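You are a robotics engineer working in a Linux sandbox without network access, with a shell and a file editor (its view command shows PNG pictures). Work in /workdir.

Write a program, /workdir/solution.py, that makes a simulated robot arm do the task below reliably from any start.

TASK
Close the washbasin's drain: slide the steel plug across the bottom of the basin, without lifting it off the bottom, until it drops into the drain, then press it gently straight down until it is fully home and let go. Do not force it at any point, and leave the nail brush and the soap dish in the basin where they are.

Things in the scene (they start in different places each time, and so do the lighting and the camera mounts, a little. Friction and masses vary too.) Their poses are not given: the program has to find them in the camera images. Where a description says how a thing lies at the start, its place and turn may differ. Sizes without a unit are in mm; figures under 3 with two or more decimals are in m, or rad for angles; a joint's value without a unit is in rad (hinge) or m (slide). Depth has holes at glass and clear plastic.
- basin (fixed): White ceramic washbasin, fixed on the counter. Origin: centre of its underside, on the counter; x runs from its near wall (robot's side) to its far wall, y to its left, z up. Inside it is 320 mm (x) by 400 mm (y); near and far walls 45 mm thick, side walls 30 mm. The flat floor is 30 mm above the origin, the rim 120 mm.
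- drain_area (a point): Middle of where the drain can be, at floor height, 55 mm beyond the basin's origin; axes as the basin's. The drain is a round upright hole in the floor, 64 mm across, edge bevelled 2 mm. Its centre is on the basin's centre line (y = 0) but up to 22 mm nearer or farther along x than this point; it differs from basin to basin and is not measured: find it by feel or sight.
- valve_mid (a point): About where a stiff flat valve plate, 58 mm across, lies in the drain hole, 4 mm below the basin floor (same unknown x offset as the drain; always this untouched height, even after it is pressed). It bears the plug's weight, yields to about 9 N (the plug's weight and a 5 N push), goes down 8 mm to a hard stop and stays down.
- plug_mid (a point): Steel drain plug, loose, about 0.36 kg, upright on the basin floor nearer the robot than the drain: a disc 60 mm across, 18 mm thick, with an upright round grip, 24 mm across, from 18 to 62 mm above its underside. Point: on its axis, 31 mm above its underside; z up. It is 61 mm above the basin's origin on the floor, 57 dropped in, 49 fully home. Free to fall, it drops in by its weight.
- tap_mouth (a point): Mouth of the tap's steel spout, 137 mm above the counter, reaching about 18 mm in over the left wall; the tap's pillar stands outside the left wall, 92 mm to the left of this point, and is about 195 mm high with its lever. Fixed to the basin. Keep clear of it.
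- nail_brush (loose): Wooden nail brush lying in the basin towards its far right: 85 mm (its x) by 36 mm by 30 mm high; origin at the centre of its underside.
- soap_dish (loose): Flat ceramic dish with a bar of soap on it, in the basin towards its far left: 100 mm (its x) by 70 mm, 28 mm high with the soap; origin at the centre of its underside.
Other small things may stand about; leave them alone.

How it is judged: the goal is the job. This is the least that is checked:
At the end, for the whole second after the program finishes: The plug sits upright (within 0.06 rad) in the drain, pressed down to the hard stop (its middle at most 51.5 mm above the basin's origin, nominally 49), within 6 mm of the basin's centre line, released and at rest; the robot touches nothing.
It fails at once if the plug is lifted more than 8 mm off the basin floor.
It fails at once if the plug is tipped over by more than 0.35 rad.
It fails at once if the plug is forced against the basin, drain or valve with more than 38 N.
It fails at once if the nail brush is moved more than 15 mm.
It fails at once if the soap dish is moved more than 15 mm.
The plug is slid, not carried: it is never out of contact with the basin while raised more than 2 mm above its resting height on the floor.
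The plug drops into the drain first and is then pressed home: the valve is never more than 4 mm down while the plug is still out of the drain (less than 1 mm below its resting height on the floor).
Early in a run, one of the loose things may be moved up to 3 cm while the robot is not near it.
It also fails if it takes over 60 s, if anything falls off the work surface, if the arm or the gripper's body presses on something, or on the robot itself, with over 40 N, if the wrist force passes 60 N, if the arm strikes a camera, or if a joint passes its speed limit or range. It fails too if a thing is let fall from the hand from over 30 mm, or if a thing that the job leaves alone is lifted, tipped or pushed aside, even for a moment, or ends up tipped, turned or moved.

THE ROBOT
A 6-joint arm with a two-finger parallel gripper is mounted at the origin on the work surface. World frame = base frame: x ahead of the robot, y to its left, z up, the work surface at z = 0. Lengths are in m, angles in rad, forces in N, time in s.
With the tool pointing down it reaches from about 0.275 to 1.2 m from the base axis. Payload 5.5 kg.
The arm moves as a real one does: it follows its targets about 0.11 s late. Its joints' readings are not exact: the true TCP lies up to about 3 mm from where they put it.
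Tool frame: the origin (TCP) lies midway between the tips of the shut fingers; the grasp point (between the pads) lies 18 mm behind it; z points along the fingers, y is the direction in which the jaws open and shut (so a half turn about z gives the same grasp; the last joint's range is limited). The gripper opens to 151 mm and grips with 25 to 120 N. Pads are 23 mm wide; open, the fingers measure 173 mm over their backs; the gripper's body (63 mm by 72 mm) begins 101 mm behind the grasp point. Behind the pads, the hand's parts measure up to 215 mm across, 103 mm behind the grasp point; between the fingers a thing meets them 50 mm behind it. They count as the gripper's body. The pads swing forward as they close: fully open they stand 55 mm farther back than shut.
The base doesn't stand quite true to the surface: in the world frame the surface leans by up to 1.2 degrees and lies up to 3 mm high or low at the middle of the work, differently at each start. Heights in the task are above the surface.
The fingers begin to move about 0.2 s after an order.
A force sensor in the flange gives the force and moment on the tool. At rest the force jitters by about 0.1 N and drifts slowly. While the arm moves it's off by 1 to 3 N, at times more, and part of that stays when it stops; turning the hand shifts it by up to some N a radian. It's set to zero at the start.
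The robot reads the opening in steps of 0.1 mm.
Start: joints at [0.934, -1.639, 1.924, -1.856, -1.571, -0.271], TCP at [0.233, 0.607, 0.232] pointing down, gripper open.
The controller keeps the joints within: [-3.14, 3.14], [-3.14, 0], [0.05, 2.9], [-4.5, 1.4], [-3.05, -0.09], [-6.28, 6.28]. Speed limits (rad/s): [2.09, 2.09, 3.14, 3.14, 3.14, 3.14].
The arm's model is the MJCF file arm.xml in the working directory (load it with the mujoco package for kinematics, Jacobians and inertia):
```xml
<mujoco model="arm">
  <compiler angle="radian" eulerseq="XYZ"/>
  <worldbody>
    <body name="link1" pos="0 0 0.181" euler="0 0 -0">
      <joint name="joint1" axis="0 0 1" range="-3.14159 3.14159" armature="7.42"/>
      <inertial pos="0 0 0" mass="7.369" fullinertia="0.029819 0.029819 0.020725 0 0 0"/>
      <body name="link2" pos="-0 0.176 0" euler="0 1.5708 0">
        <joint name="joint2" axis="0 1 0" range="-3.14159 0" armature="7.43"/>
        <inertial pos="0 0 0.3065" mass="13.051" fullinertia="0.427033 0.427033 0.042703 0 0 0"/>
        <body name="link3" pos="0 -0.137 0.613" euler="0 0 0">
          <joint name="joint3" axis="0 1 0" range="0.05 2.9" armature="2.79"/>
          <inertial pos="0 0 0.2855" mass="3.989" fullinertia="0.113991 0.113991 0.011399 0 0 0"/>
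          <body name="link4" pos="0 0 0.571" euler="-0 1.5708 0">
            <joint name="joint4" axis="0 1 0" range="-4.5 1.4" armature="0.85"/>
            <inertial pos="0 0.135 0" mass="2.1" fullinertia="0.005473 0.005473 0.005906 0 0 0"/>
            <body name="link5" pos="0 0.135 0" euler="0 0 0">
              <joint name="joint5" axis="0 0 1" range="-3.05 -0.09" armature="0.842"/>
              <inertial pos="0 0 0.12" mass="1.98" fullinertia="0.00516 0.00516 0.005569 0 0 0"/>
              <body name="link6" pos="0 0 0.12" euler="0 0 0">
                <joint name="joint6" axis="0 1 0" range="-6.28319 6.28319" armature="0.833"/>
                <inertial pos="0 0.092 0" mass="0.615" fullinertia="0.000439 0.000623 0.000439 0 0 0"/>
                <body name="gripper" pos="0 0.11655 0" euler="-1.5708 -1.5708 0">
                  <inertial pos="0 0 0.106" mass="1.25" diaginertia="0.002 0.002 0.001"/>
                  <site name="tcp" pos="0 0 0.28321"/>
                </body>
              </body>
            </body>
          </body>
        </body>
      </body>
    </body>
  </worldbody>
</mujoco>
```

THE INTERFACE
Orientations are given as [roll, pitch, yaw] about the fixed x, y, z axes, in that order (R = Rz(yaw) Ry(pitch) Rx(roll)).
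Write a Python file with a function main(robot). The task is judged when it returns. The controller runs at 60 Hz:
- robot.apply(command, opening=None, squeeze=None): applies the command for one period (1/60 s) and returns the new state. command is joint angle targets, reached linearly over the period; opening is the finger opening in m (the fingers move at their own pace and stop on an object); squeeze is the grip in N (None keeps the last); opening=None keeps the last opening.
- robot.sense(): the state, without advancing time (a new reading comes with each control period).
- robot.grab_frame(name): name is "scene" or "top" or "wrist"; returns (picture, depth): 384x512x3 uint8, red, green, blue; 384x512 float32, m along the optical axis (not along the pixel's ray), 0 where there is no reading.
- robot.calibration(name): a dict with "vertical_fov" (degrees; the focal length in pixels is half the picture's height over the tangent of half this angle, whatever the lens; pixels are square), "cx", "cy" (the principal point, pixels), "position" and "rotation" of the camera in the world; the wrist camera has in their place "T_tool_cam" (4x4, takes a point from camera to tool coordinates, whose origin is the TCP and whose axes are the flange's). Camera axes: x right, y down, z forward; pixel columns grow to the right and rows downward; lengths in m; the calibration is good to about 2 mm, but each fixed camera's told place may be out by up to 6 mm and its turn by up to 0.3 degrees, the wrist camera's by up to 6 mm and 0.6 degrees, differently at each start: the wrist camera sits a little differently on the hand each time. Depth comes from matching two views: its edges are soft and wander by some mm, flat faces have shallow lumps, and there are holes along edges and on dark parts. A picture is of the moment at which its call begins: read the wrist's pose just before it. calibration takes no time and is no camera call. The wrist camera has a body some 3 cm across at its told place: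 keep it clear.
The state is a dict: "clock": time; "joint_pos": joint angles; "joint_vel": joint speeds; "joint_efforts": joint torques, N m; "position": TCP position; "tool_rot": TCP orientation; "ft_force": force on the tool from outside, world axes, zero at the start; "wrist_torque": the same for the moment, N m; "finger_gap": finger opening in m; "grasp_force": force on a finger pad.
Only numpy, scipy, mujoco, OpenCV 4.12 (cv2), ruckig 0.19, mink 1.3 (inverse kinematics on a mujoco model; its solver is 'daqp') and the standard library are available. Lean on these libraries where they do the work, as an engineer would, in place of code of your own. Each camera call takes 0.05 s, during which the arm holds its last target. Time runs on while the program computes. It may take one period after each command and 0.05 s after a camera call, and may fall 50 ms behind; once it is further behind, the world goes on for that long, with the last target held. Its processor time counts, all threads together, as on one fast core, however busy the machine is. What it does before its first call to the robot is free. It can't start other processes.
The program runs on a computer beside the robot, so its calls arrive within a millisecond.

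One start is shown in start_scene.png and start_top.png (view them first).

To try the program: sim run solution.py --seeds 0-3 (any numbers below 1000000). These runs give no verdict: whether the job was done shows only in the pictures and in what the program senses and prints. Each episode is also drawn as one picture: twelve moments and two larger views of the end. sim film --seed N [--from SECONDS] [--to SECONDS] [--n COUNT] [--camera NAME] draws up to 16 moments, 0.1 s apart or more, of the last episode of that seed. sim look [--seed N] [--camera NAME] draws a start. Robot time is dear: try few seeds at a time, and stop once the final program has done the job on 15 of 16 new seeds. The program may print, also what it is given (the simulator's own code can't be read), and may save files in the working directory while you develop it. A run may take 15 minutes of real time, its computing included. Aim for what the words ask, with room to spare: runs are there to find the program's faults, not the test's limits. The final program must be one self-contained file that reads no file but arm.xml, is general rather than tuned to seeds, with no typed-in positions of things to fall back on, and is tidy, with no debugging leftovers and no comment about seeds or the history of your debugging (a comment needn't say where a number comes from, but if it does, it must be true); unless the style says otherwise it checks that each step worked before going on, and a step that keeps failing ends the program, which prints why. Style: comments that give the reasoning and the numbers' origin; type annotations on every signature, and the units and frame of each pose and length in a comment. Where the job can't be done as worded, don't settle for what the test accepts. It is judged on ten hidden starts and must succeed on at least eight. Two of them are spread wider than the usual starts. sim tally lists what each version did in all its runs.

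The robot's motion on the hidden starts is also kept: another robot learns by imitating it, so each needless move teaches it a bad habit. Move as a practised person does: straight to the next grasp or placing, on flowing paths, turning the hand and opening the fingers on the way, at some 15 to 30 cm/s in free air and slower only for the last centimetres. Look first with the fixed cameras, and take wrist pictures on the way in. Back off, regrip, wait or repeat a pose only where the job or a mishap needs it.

View /workdir/start_scene.png

View /workdir/start_top.png

```bash
cd /workdir; ls -la; cat arm.xml; sim --help; nproc; python -V
```

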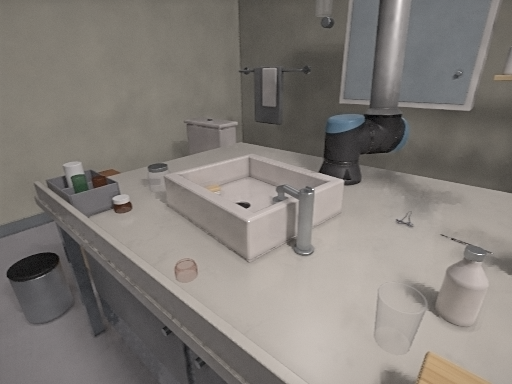

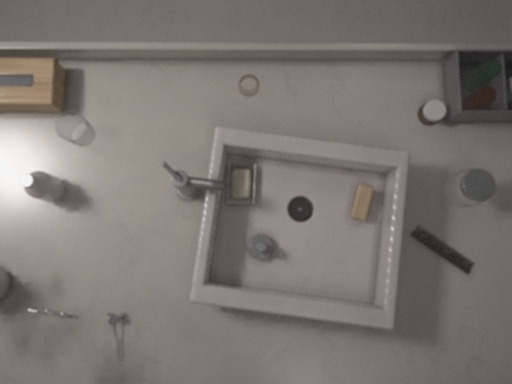

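```text
total 468
drwxr-xr-x  3 agent agent   4096 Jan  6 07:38 .
drwxr-xr-x 23 root  root    4096 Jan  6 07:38 ..
-rw-r--r--  1 agent agent   1917 Jan  1  1970 arm.xml
drwxr-xr-x  2 agent agent   4096 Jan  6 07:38 pics
-rw-r--r--  1 agent agent 237912 Jan  1  1970 start_scene.png
-rw-r--r--  1 agent agent 220710 Jan  1  1970 start_top.png
<mujoco model="arm">
  <compiler angle="radian" eulerseq="XYZ"/>
  <worldbody>
    <body name="link1" pos="0 0 0.181" euler="0 0 -0">
      <joint name="joint1" axis="0 0 1" range="-3.14159 3.14159" armature="7.42"/>
      <inertial pos="0 0 0" mass="7.369" fullinertia="0.029819 0.029819 0.020725 0 0 0"/>
      <body name="link2" pos="-0 0.176 0" euler="0 1.5708 0">
        <joint name="joint2" axis="0 1 0" range="-3.14159 0" armature="7.43"/>
        <inertial pos="0 0 0.3065" mass="13.051" fullinertia="0.427033 0.427033 0.042703 0 0 0"/>
        <body name="link3" pos="0 -0.137 0.613" euler="0 0 0">
          <joint name="joint3" axis="0 1 0" range="0.05 2.9" armature="2.79"/>
          <inertial pos="0 0 0.2855" mass="3.989" fullinertia="0.113991 0.113991 0.011399 0 0 0"/>
          <body name="link4" pos="0 0 0.571" euler="-0 1.5708 0">
            <joint name="joint4" axis="0 1 0" range="-4.5 1.4" armature="0.85"/>
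            <inertial pos="0 0.135 0" mass="2.1" fullinertia="0.005473 0.005473 0.005906 0 0 0"/>
            <body name="link5" pos="0 0.135 0" euler="0 0 0">
              <joint name="joint5" axis="0 0 1" range="-3.05 -0.09" armature="0.842"/>
              <inertial pos="0 0 0.12" mass="1.98" fullinertia="0.00516 0.00516 0.005569 0 0 0"/>
              <body name="link6" pos="0 0 0.12" euler="0 0 0">
                <joint name="joint6" axis="0 1 0" range="-6.28319 6.28319" armature="0.833"/>
                <inertial pos="0 0.092 0" mass="0.615" fullinertia="0.000439 0.000623 0.000439 0 0 0"/>
                <body name="gripper" pos="0 0.11655 0" euler="-1.5708 -1.5708 0">
                  <inertial pos="0 0 0.106" mass="1.25" diaginertia="0.002 0.002 0.001"/>
                  <site name="tcp" pos="0 0 0.28321"/>
                </body>
              </body>
            </body>
          </body>
        </body>
      </body>
    </body>
  </worldbody>
</mujoco>usage: sim [-h] {run,look,film,tally} ...

positional arguments:
  {run,look,film,tally}

options:
  -h, --help            show this help message and exit
4
Python 3.13.15
```

```bash
cd /workdir; sim run --help; sim look --help; sim film --help; ls pics; mkdir -p data
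cat > probe.py <<'E'
import numpy as np, pickle, time, os
def main(robot):
    d={'s':robot.sense()}
    for n in ('top','scene','wrist'):
        d[n]=robot.grab_frame(n); d[n+'_c']=robot.calibration(n)
    d['top2']=robot.grab_frame('top')
    k=len([f for f in os.listdir('data') if f.startswith('p')])
    pickle.dump(d,open('data/p%d_%d.pkl'%(k,int(d['top'][0].sum())),'wb'))
    print(d['s']); print(d['top_c'],d['scene_c'],d['wrist_c'])
E
sim run probe.py --seeds 0-3; ls data pics
```

```text
usage: sim run [-h] [--seeds SEEDS] [--film] program

positional arguments:
  program

options:
  -h, --help     show this help message and exit
  --seeds SEEDS
  --film
usage: sim look [-h] [--seed SEED] [--camera CAMERA]

options:
  -h, --help       show this help message and exit
  --seed SEED
  --camera CAMERA
usage: sim film [-h] [--seed SEED] [--from START] [--to STOP] [--n N]
                [--camera CAMERA]

options:
  -h, --help       show this help message and exit
  --seed SEED
  --from START
  --to STOP
  --n N
  --camera CAMERA
seed 0: ran (1.5 s)
  peaks (forces smoothed over 0.04 s; joint_speed as a share of its limit): {'wrist_N': 0.05, 'joint_speed': 0.0}
  printed:
    {'clock': 0.0, 'joint_pos': array([ 0.9339986 , -1.63870062,  1.92420281, -1.85629948, -1.57079861,
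           -0.27100391]), 'joint_vel': array([ 1.07909722e-04, -2.29717530e-04, -5.11990198e-04, -5.95002904e-04,
            9.97121185e-05,  7.80306332e-05]), 'joint_efforts': array([ 3.47823128e-02, -4.10788842e+01, -4.70086778e+01, -4.53966085e+00,
           -1.94032242e-02,  1.93947817e-02]), 'position': array([0.23251288, 0.60700622, 0.23200932]), 'tool_rot': array([ 3.14159020e+00, -3.26316169e-07,  1.20500251e+00]), 'ft_force': array([0., 0., 0.]), 'wrist_torque': array([-4.26050118e-05, -5.99466128e-04,  3.62623295e-04]), 'grasp_force': 0.0, 'finger_gap': 0.150792}
    {'vertical_fov': 42.33235932881184, 'cx': 248.927641148808, 'cy': 187.90466032674897, 'position': array([0.42331328, 0.00237636, 1.23714037]), 'rotation': array([-3.00291337,  0.0091915 , -1.57812411])} {'vertical_fov': 67.83020409715313, 'cx': 254.06357042024223, 'cy': 193.508445504482, 'position': array([1.14773055, 0.51293183, 0.46368191]), 'rotation': array([-2.02053893, -0.01760038,  2.27743827])} {'vertical_fov': 70.64681096820476, 'cx': 257.91981535330643, 'cy': 189.18324052578993, 'T_tool_cam': array([[ 1.20875289e-03, -9.50373923e-01, -3.11107611e-01,
             8.40300157e-02],
           [ 9.99999269e-01,  1.14136003e-03,  3.98682618e-04,
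             1.73803014e-02],
           [-2.38117717e-05, -3.11107865e-01,  9.50374608e-01,
            -2.23231461e-01],
           [ 0.00000000e+00,  0.00000000e+00,  0.00000000e+00,
             1.00000000e+00]])}
seed 1: ran (1.5 s)
  peaks (forces smoothed over 0.04 s; joint_speed as a share of its limit): {'wrist_N': 0.03, 'joint_speed': 0.0}
  printed:
    {'clock': 0.0, 'joint_pos': array([ 0.93400029, -1.63869888,  1.92420008, -1.85630136, -1.57079815,
           -0.27099903]), 'joint_vel': array([ 6.51918360e-06,  2.88157190e-04,  2.98959790e-04, -8.19333591e-04,
            1.74443970e-03,  4.62146016e-04]), 'joint_efforts': array([-8.50823997e-01, -3.95228912e+01, -4.72884588e+01, -4.59350598e+00,
            1.64568985e-02,  4.52499053e-02]), 'position': array([0.23251311, 0.60700863, 0.23201028]), 'tool_rot': array([ 3.14158987e+00, -3.21197765e-06,  1.20499932e+00]), 'ft_force': array([0., 0., 0.]), 'wrist_torque': array([0.00694815, 0.00463184, 0.00261814]), 'grasp_force': 0.0, 'finger_gap': 0.150792}
    {'vertical_fov': 42.33235932881184, 'cx': 248.927641148808, 'cy': 187.90466032674897, 'position': array([0.42620357, 0.02809949, 1.25812093]), 'rotation': array([-3.01011952e+00,  2.23849104e-03, -1.59082568e+00])} {'vertical_fov': 67.83020409715313, 'cx': 254.06357042024223, 'cy': 193.508445504482, 'position': array([1.15717314, 0.49710072, 0.40709989]), 'rotation': array([-1.97339594, -0.01722708,  2.24291269])} {'vertical_fov': 70.64681096820476, 'cx': 257.91981535330643, 'cy': 189.18324052578993, 'T_tool_cam': array([[ 1.20875289e-03, -9.50373923e-01, -3.11107611e-01,
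             8.40298500e-02],
           [ 9.99999269e-01,  1.14136003e-03,  3.98682618e-04,
             1.73805053e-02],
           [-2.38117717e-05, -3.11107865e-01,  9.50374608e-01,
            -2.23229279e-01],
           [ 0.00000000e+00,  0.00000000e+00,  0.00000000e+00,
             1.00000000e+00]])}
seed 2: ran (1.5 s)
  peaks (forces smoothed over 0.04 s; joint_speed as a share of its limit): {'wrist_N': 0.03, 'joint_speed': 0.0}
  printed:
    {'clock': 0.0, 'joint_pos': array([ 0.93400287, -1.63869883,  1.9242014 , -1.85629967, -1.57080024,
           -0.27099755]), 'joint_vel': array([-0.00024204, -0.00039433,  0.00029348,  0.00059706,  0.00069983,
           -0.00064491]), 'joint_efforts': array([ 2.51732856e-01, -4.15590192e+01, -4.69385859e+01, -4.52632201e+00,
           -1.00544630e-02, -3.51327570e-02]), 'position': array([0.23251138, 0.6070076 , 0.23200917]), 'tool_rot': array([3.14158868e+00, 2.91426017e-07, 1.20500042e+00]), 'ft_force': array([0., 0., 0.]), 'wrist_torque': array([-0.00010666,  0.00100941,  0.00076119]), 'grasp_force': 0.0, 'finger_gap': 0.150792}
    {'vertical_fov': 42.33235932881184, 'cx': 248.927641148808, 'cy': 187.90466032674897, 'position': array([0.41237453, 0.02618676, 1.25994017]), 'rotation': array([-2.99475589, -0.01317172, -1.55637698])} {'vertical_fov': 67.83020409715313, 'cx': 254.06357042024223, 'cy': 193.508445504482, 'position': array([1.16530176, 0.51803747, 0.44988693]), 'rotation': array([-2.00872094,  0.01461856,  2.27868862])} {'vertical_fov': 70.64681096820476, 'cx': 257.91981535330643, 'cy': 189.18324052578993, 'T_tool_cam': array([[ 1.20875289e-03, -9.50373923e-01, -3.11107611e-01,
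             8.40325424e-02],
           [ 9.99999269e-01,  1.14136003e-03,  3.98682618e-04,
             1.73790022e-02],
           [-2.38117717e-05, -3.11107865e-01,  9.50374608e-01,
            -2.23225761e-01],
           [ 0.00000000e+00,  0.00000000e+00,  0.00000000e+00,
             1.00000000e+00]])}
seed 3: ran (1.5 s)
  peaks (forces smoothed over 0.04 s; joint_speed as a share of its limit): {'wrist_N': 0.05, 'joint_speed': 0.0}
  printed:
    {'clock': 0.0, 'joint_pos': array([ 0.93400102, -1.63869919,  1.92419947, -1.85629983, -1.57079553,
           -0.27100005]), 'joint_vel': array([-0.00036967,  0.000276  ,  0.00025153,  0.00039469, -0.0003322 ,
           -0.00019615]), 'joint_efforts': array([ 1.04798784e+00, -4.18940292e+01, -4.68928362e+01, -4.46114979e+00,
            6.91278324e-02, -6.95606416e-03]), 'position': array([0.23251166, 0.60700919, 0.2320107 ]), 'tool_rot': array([ 3.14159256e+00, -3.31291572e-06,  1.20500107e+00]), 'ft_force': array([0., 0., 0.]), 'wrist_torque': array([-0.0054699 ,  0.00085674,  0.00416984]), 'grasp_force': 0.0, 'finger_gap': 0.150792}
    {'vertical_fov': 42.33235932881184, 'cx': 248.927641148808, 'cy': 187.90466032674897, 'position': array([0.40484456, 0.01962931, 1.25638862]), 'rotation': array([-3.00832094,  0.01278326, -1.54730725])} {'vertical_fov': 67.83020409715313, 'cx': 254.06357042024223, 'cy': 193.508445504482, 'position': array([1.1571973 , 0.50620017, 0.45489158]), 'rotation': array([-2.02215365,  0.01571818,  2.2674818 ])} {'vertical_fov': 70.64681096820476, 'cx': 257.91981535330643, 'cy': 189.18324052578993, 'T_tool_cam': array([[ 1.20875289e-03, -9.50373923e-01, -3.11107611e-01,
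             8.40309047e-02],
           [ 9.99999269e-01,  1.14136003e-03,  3.98682618e-04,
             1.73798236e-02],
           [-2.38117717e-05, -3.11107865e-01,  9.50374608e-01,
            -2.23230165e-01],
           [ 0.00000000e+00,  0.00000000e+00,  0.00000000e+00,
             1.00000000e+00]])}
4 run
data:
p0_67561384.pkl
p1_79221957.pkl
p2_78975820.pkl
p3_78975240.pkl

pics:
```

```bash
cd /workdir; cat > viz.py <<'E'
import numpy as np, pickle, glob, cv2
from scipy.spatial.transform import Rotation as Ro
def cloud(d,c):
    f=192/np.tan(np.radians(c['vertical_fov'])/2)
    v,u=np.mgrid[:384,:512]
    P=np.dstack([(u-c['cx'])/f*d,(v-c['cy'])/f*d,d])
    return P@Ro.from_euler('xyz',c['rotation']).as_matrix().T+c['position']
rows=[]
for fn in sorted(glob.glob('data/p*.pkl')):
    d=pickle.load(open(fn,'rb'))
    im,dp=d['top']; W=cloud(dp,d['top_c'])
    z=np.clip((W[...,2]+0.02)/0.16,0,1); col=cv2.applyColorMap((z*255).astype(np.uint8),cv2.COLORMAP_TURBO); col[dp==0]=0
    rows.append(np.hstack([im[...,::-1],col,d['wrist'][0][...,::-1]]))
cv2.imwrite('a.png',np.vstack(rows))
E
python viz.py; ls -R pics . | head -40
```

View /workdir/a.png

```text
.:
a.png
arm.xml
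data
pics
probe.py
start_scene.png
start_top.png
viz.py

./data:
p0_67561384.pkl
p1_79221957.pkl
p2_78975820.pkl
p3_78975240.pkl

./pics:

pics:
```

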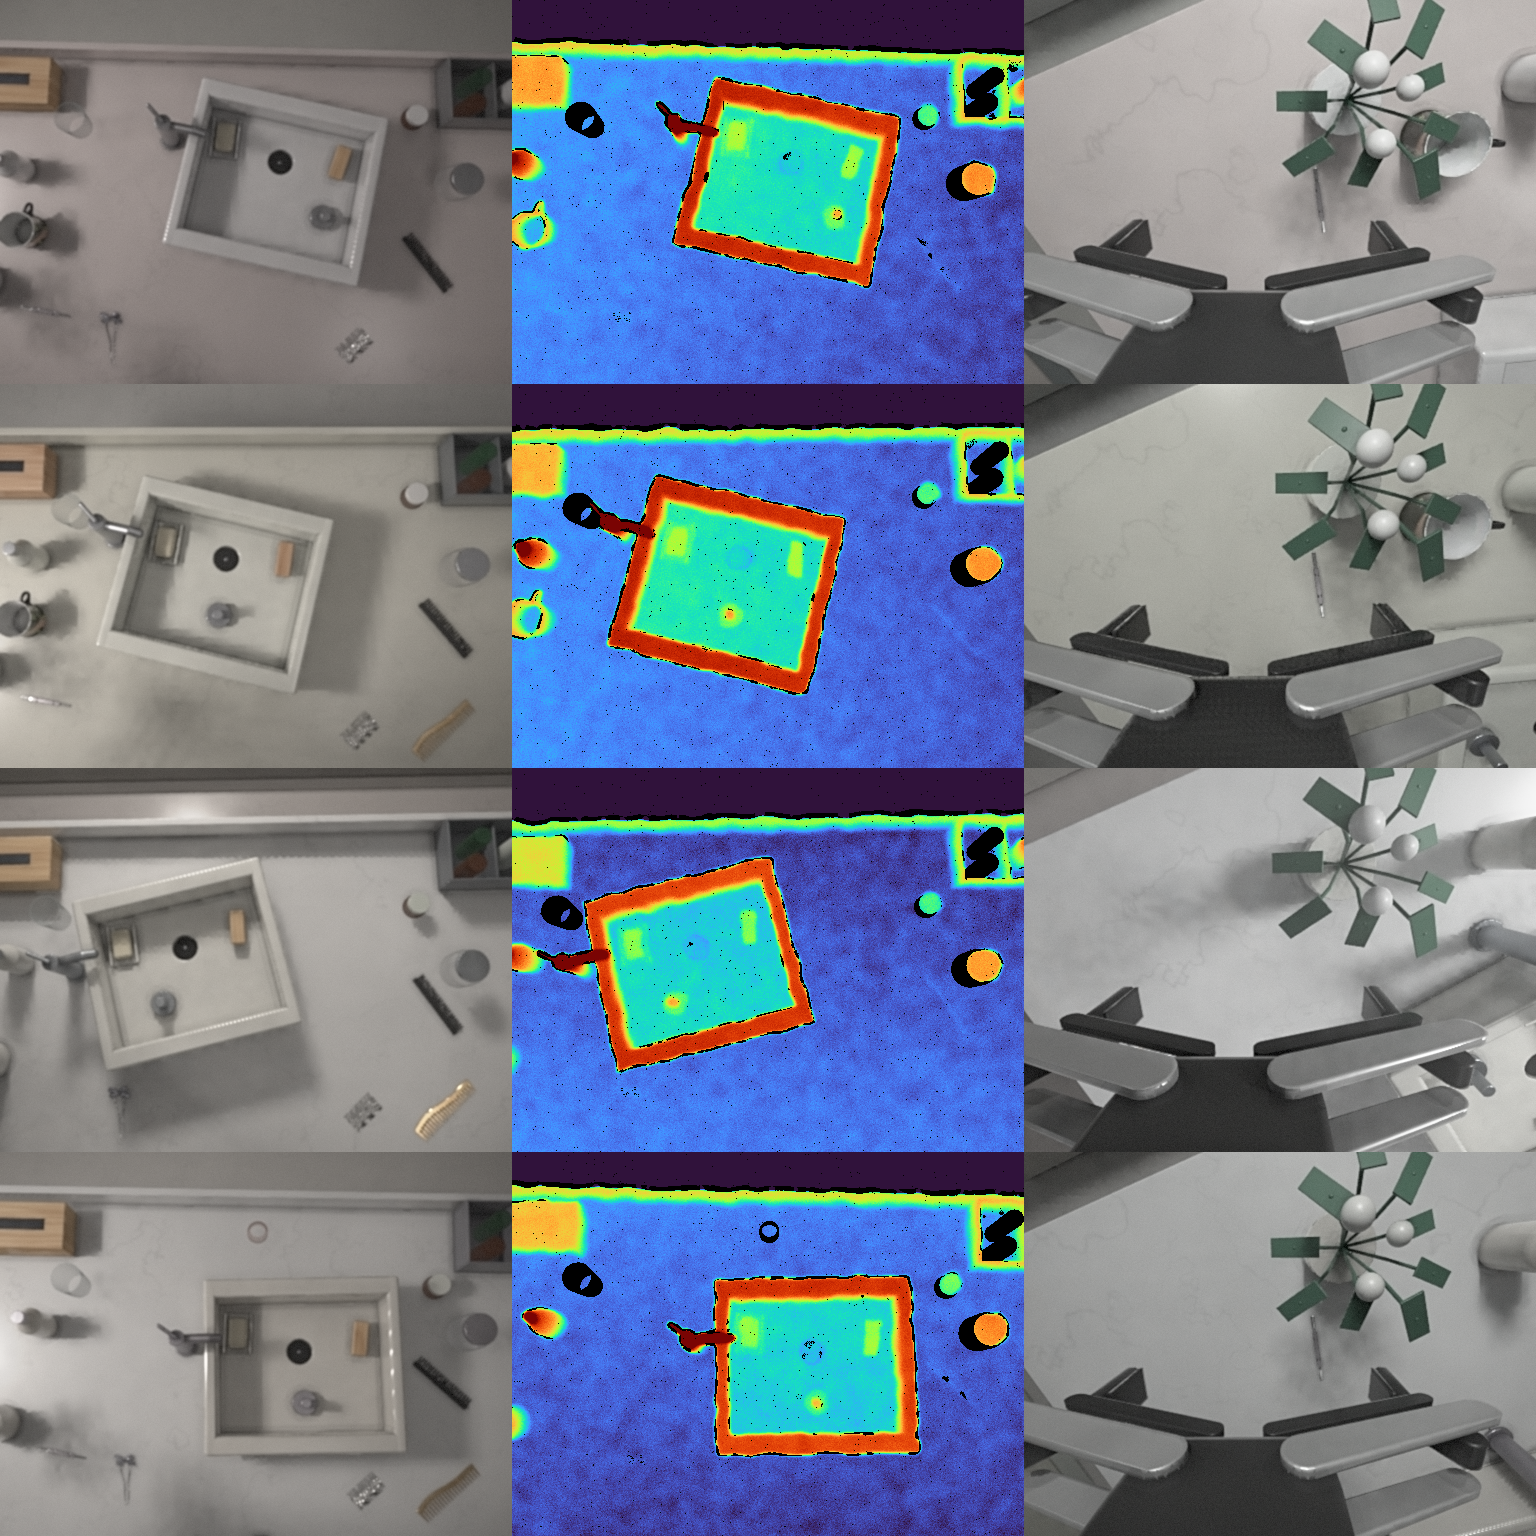

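```bash
cd /workdir; cat > t1.py <<'E'
import numpy as np, pickle, glob, cv2
from scipy.spatial.transform import Rotation as Ro
def cloud(d,c,T):
    f=192/np.tan(np.radians(c['vertical_fov'])/2)
    v,u=np.mgrid[:384,:512]
    P=np.dstack([(u-c['cx'])/f*d,(v-c['cy'])/f*d,d])
    return P@T[:3,:3].T+T[:3,3]
def TT(p,r):
    T=np.eye(4);T[:3,:3]=Ro.from_euler('xyz',r).as_matrix();T[:3,3]=p;return T
rows=[]
for fn in sorted(glob.glob('data/p*.pkl')):
    d=pickle.load(open(fn,'rb'))
    H=np.full((450,500),-1.)
    for n in ('top','scene','wrist'):
        c=d[n+'_c']; T=TT(c['position'],c['rotation']) if n!='wrist' else TT(d['s']['position'],d['s']['tool_rot'])@c['T_tool_cam']
        dp=d[n][1]; W=cloud(dp,c,T)[dp>(0.0)]
        if n=='top':
            m=abs(W[:,2])<0.02; A=np.c_[W[m,:2],np.ones(m.sum())]; z=W[m,2]
            for i in range(4):
                p=np.linalg.lstsq(A,z,rcond=None)[0]; r=z-A@p; k=abs(r)<2.5*r.std(); A=A[k];z=z[k]
            print(p, r.std(), 'temporal', np.std((d['top2'][1]-dp)[(abs(d['top2'][1]-dp)<.02)&(dp>0)&(dp<1.4)]))
        i=((1.1-W[:,0])/.003).astype(int); j=((0.95-W[:,1])/.003).astype(int); k=(i>=0)&(i<450)&(j>=0)&(j<500)
        np.maximum.at(H,(i[k],j[k]),W[k,2])
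    col=cv2.applyColorMap((np.clip(H/0.35,0,1)*255).astype(np.uint8),cv2.COLORMAP_TURBO); col[H<-.5]=0
    cv2.circle(col,(int((.95-.607)/.003),int((1.1-.233)/.003)),4,(255,255,255))
    rows.append(col)
cv2.imwrite('a.png',np.vstack([np.hstack(rows[:2]),np.hstack(rows[2:])]))
E
python t1.py
```

View /workdir/a.png

```text
[ 0.00682824  0.01458178 -0.00131512] 0.002858575841547348 temporal 0.0041644704
[-0.00061837  0.01247594  0.0028775 ] 0.0027424066457781425 temporal 0.004112451
[-0.01772314  0.00408714  0.00693714] 0.002892350792590907 temporal 0.0042188633
[ 0.01907673  0.00227567 -0.0120879 ] 0.002854545070392729 temporal 0.0041708667
```

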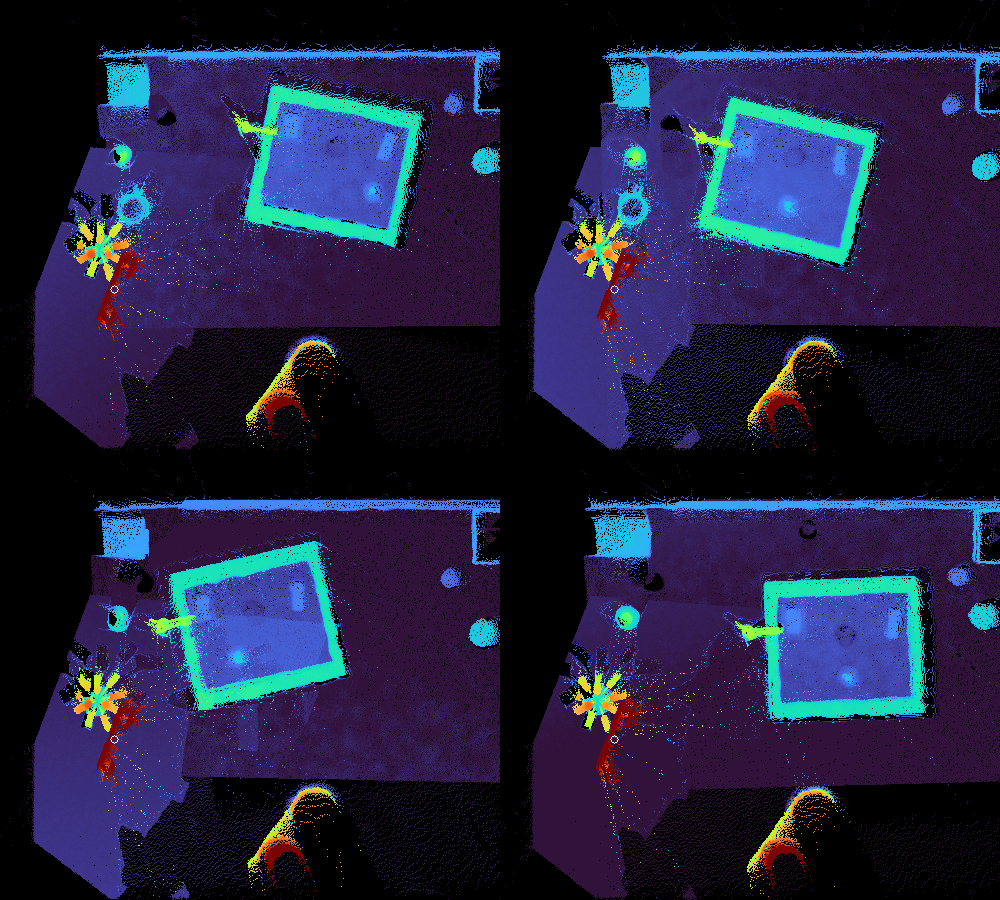

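```bash
cd /workdir; cat > exp1.py <<'E'
import numpy as np, pickle, cv2, mujoco, os
from scipy.spatial.transform import Rotation as Ro
DT=1/60
def TT(p,r):
    T=np.eye(4);T[:3,:3]=Ro.from_euler('xyz',r).as_matrix();T[:3,3]=p;return T
def cloud(d,c,T):
    f=192/np.tan(np.radians(c['vertical_fov'])/2)
    v,u=np.mgrid[:384,:512]
    P=np.dstack([(u-c['cx'])/f*d,(v-c['cy'])/f*d,d])
    return P@T[:3,:3].T+T[:3,3]
def survey(im,dp,c):
    W=cloud(dp,c,TT(c['position'],c['rotation']))
    S=W[::4,::4].reshape(-1,3); S=S[abs(S[:,2])<.03]; A=np.c_[S[:,:2],np.ones(len(S))]; z=S[:,2]
    for i in range(4):
        p=np.linalg.lstsq(A,z,rcond=None)[0]; r=z-A@p; k=abs(r)<2.5*r.std(); A=A[k];z=z[k]
    h=W[...,2]-W[...,:2]@p[:2]-p[2]
    m=cv2.morphologyEx((abs(h-.12)<.012).astype(np.uint8),cv2.MORPH_CLOSE,np.ones((3,3)))
    m=cv2.morphologyEx(m,cv2.MORPH_OPEN,np.ones((5,5)))
    n,l,st,_=cv2.connectedComponentsWithStats(m); k=1+st[1:,4].argmax()
    (cx,cy),(a,b),ang=cv2.minAreaRect(W[(l==k)&(abs(h-.12)<.012)][:,:2].astype(np.float32))
    yaw=np.radians(ang)+(np.pi/2 if a>b else 0); yaw=(yaw+np.pi/2)%np.pi-np.pi/2
    nz=np.array([-p[0],-p[1],1]);nz/=np.linalg.norm(nz); x=np.array([np.cos(yaw),np.sin(yaw),0]);x-=nz*(x@nz);x/=np.linalg.norm(x)
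    B=np.eye(4);B[:3,:3]=np.c_[x,np.cross(nz,x),nz];B[:3,3]=[cx,cy,p@[cx,cy,1]+.03]
    L=(W-B[:3,3])@B[:3,:3]
    k=(L[...,0]>-.14)&(L[...,0]<0)&(abs(L[...,1])<.17)&(L[...,2]>.035)&(L[...,2]<.08)
    plug=np.median(L[k],0)
    g=im.mean(2); k=(abs(L[...,0]-.055)<.06)&(abs(L[...,1])<.045)&(dp>0); k&=g<.6*np.percentile(g[k],80)
    drain=np.median(L[k],0)
    print('size',a,b,'yaw',yaw,'c',cx,cy,'plug',plug,'drain',drain)
    return B,plug,drain
m=mujoco.MjModel.from_xml_path('arm.xml'); d=mujoco.MjData(m)
def ik(q,p,R):
    q=q.copy(); J=np.zeros((6,6))
    for i in range(3):
        d.qpos[:]=q; mujoco.mj_kinematics(m,d); mujoco.mj_comPos(m,d); mujoco.mj_jacSite(m,d,J[:3],J[3:],0)
        e=np.r_[p-d.site_xpos[0],Ro.from_matrix(R@d.site_xmat[0].reshape(3,3).T).as_rotvec()]
        q+=np.linalg.solve(J,e)
    return q
def main(robot):
    D={'log':[],'pics':[]}
    c=robot.calibration('top'); im,dp=robot.grab_frame('top'); D['top']=(im,dp,c)
    B,plug,drain=survey(im,dp,c); D['B']=B;D['plug']=plug;D['drain']=drain
    s=robot.sense(); S={'q':s['joint_pos'].copy(),'p':s['position'].copy(),'R':Ro.from_euler('xyz',s['tool_rot']),'tag':''}
    def step(p,R,**k):
        S['q']=ik(S['q'],p,R.as_matrix()); S['p']=p;S['R']=R
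        s=robot.apply(S['q'],**k); D['log'].append(dict(s,cmd=p.copy(),tag=S['tag'])); return s
    def move(p,R,T,**k):
        p0,R0=S['p'],S['R']; rv=(R*R0.inv()).as_rotvec(); n=int(T*60)
        for i in range(1,n+1):
            t=i/n; u=t**3*(10-15*t+6*t*t); step(p0+(p-p0)*u,Ro.from_rotvec(rv*u)*R0,**k)
    def hold(T,**k):
        for i in range(int(T*60)): s=step(S['p'],S['R'],**k)
        return s
    def pic(tag):
        s=robot.sense(); im,dp=robot.grab_frame('wrist'); D['pics'].append((tag,s,im,dp))
    D['wc']=robot.calibration('wrist')
    w=lambda x,y,z:B[:3,:3]@[x,y,z]+B[:3,3]
    v=(drain-plug)[:2]; a=np.arctan2(v[1],v[0])
    R=Ro.from_matrix(B[:3,:3])*Ro.from_euler('xyz',[np.pi,0,a])
    pic('start')
    S['tag']='go'; move(w(*plug[:2],.22),R,2.5,opening=.056); hold(.3); pic('220')
    for z in (.14,.09):
        move(w(*plug[:2],z),R,.7); hold(.3); pic(str(z))
    S['tag']='down';move(w(*plug[:2],.028),R,1.); hold(.3); pic('open')
    S['tag']='grip';hold(1.2,opening=0.0,squeeze=40); pic('grip')
    S['tag']='press'; f0=robot.sense()['ft_force']
    for i in range(120):
        s=step(S['p']-[0,0,.00002],R)
        if s['ft_force'][2]-f0[2]>8: break
    hold(.5)
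    S['tag']='slide'; p0=S['p'].copy(); dz=0
    for i in range(1,181):
        t=i/180; u=t**3*(10-15*t+6*t*t)
        dz+=np.clip((s['ft_force'][2]-f0[2]-3)*.0005,-.005,.005)*DT
        s=step(p0+B[:3,:3]@np.r_[v*u*.7,dz],R)
        if i==90: pic('mid')
    hold(.5); pic('end')
    S['tag']='rel'; hold(1,opening=.056)
    pickle.dump(D,open('data/e1_%d.pkl'%int(B[0,3]*1000),'wb'))
E
sim run exp1.py --seeds 0-1; ls data pics
```

```text
seed 0: ran (14.5 s)
  peaks (forces smoothed over 0.04 s; joint_speed as a share of its limit): {'wrist_N': 14.42, 'joint_speed': 0.45}
  printed:
    size 0.4601263403892517 0.40845975279808044 yaw -0.24770167825270573 c 0.5603029727935791 0.08607563376426697 plug [-0.0729132  -0.01855375  0.05141558] drain [ 6.79136121e-02  6.64144065e-05 -6.09205712e-03]
seed 1: ran (14.52 s)
  peaks (forces smoothed over 0.04 s; joint_speed as a share of its limit): {'wrist_N': 12.78, 'joint_speed': 0.3}
  printed:
    size 0.40673476457595825 0.45824959874153137 yaw 0.22734680514609407 c 0.5711937546730042 0.18018388748168945 plug [-0.07949506  0.07967987  0.05204222] drain [ 0.0456094  -0.00136616 -0.00687089]
seed 0 drawn, picture: /workdir/pics/film_6_0.png
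seed 1 drawn, picture: /workdir/pics/film_6_1.png
2 run
data:
e1_560.pkl
e1_571.pkl
p0_67561384.pkl
p1_79221957.pkl
p2_78975820.pkl
p3_78975240.pkl

pics:
film_6_0.png
film_6_1.png
```

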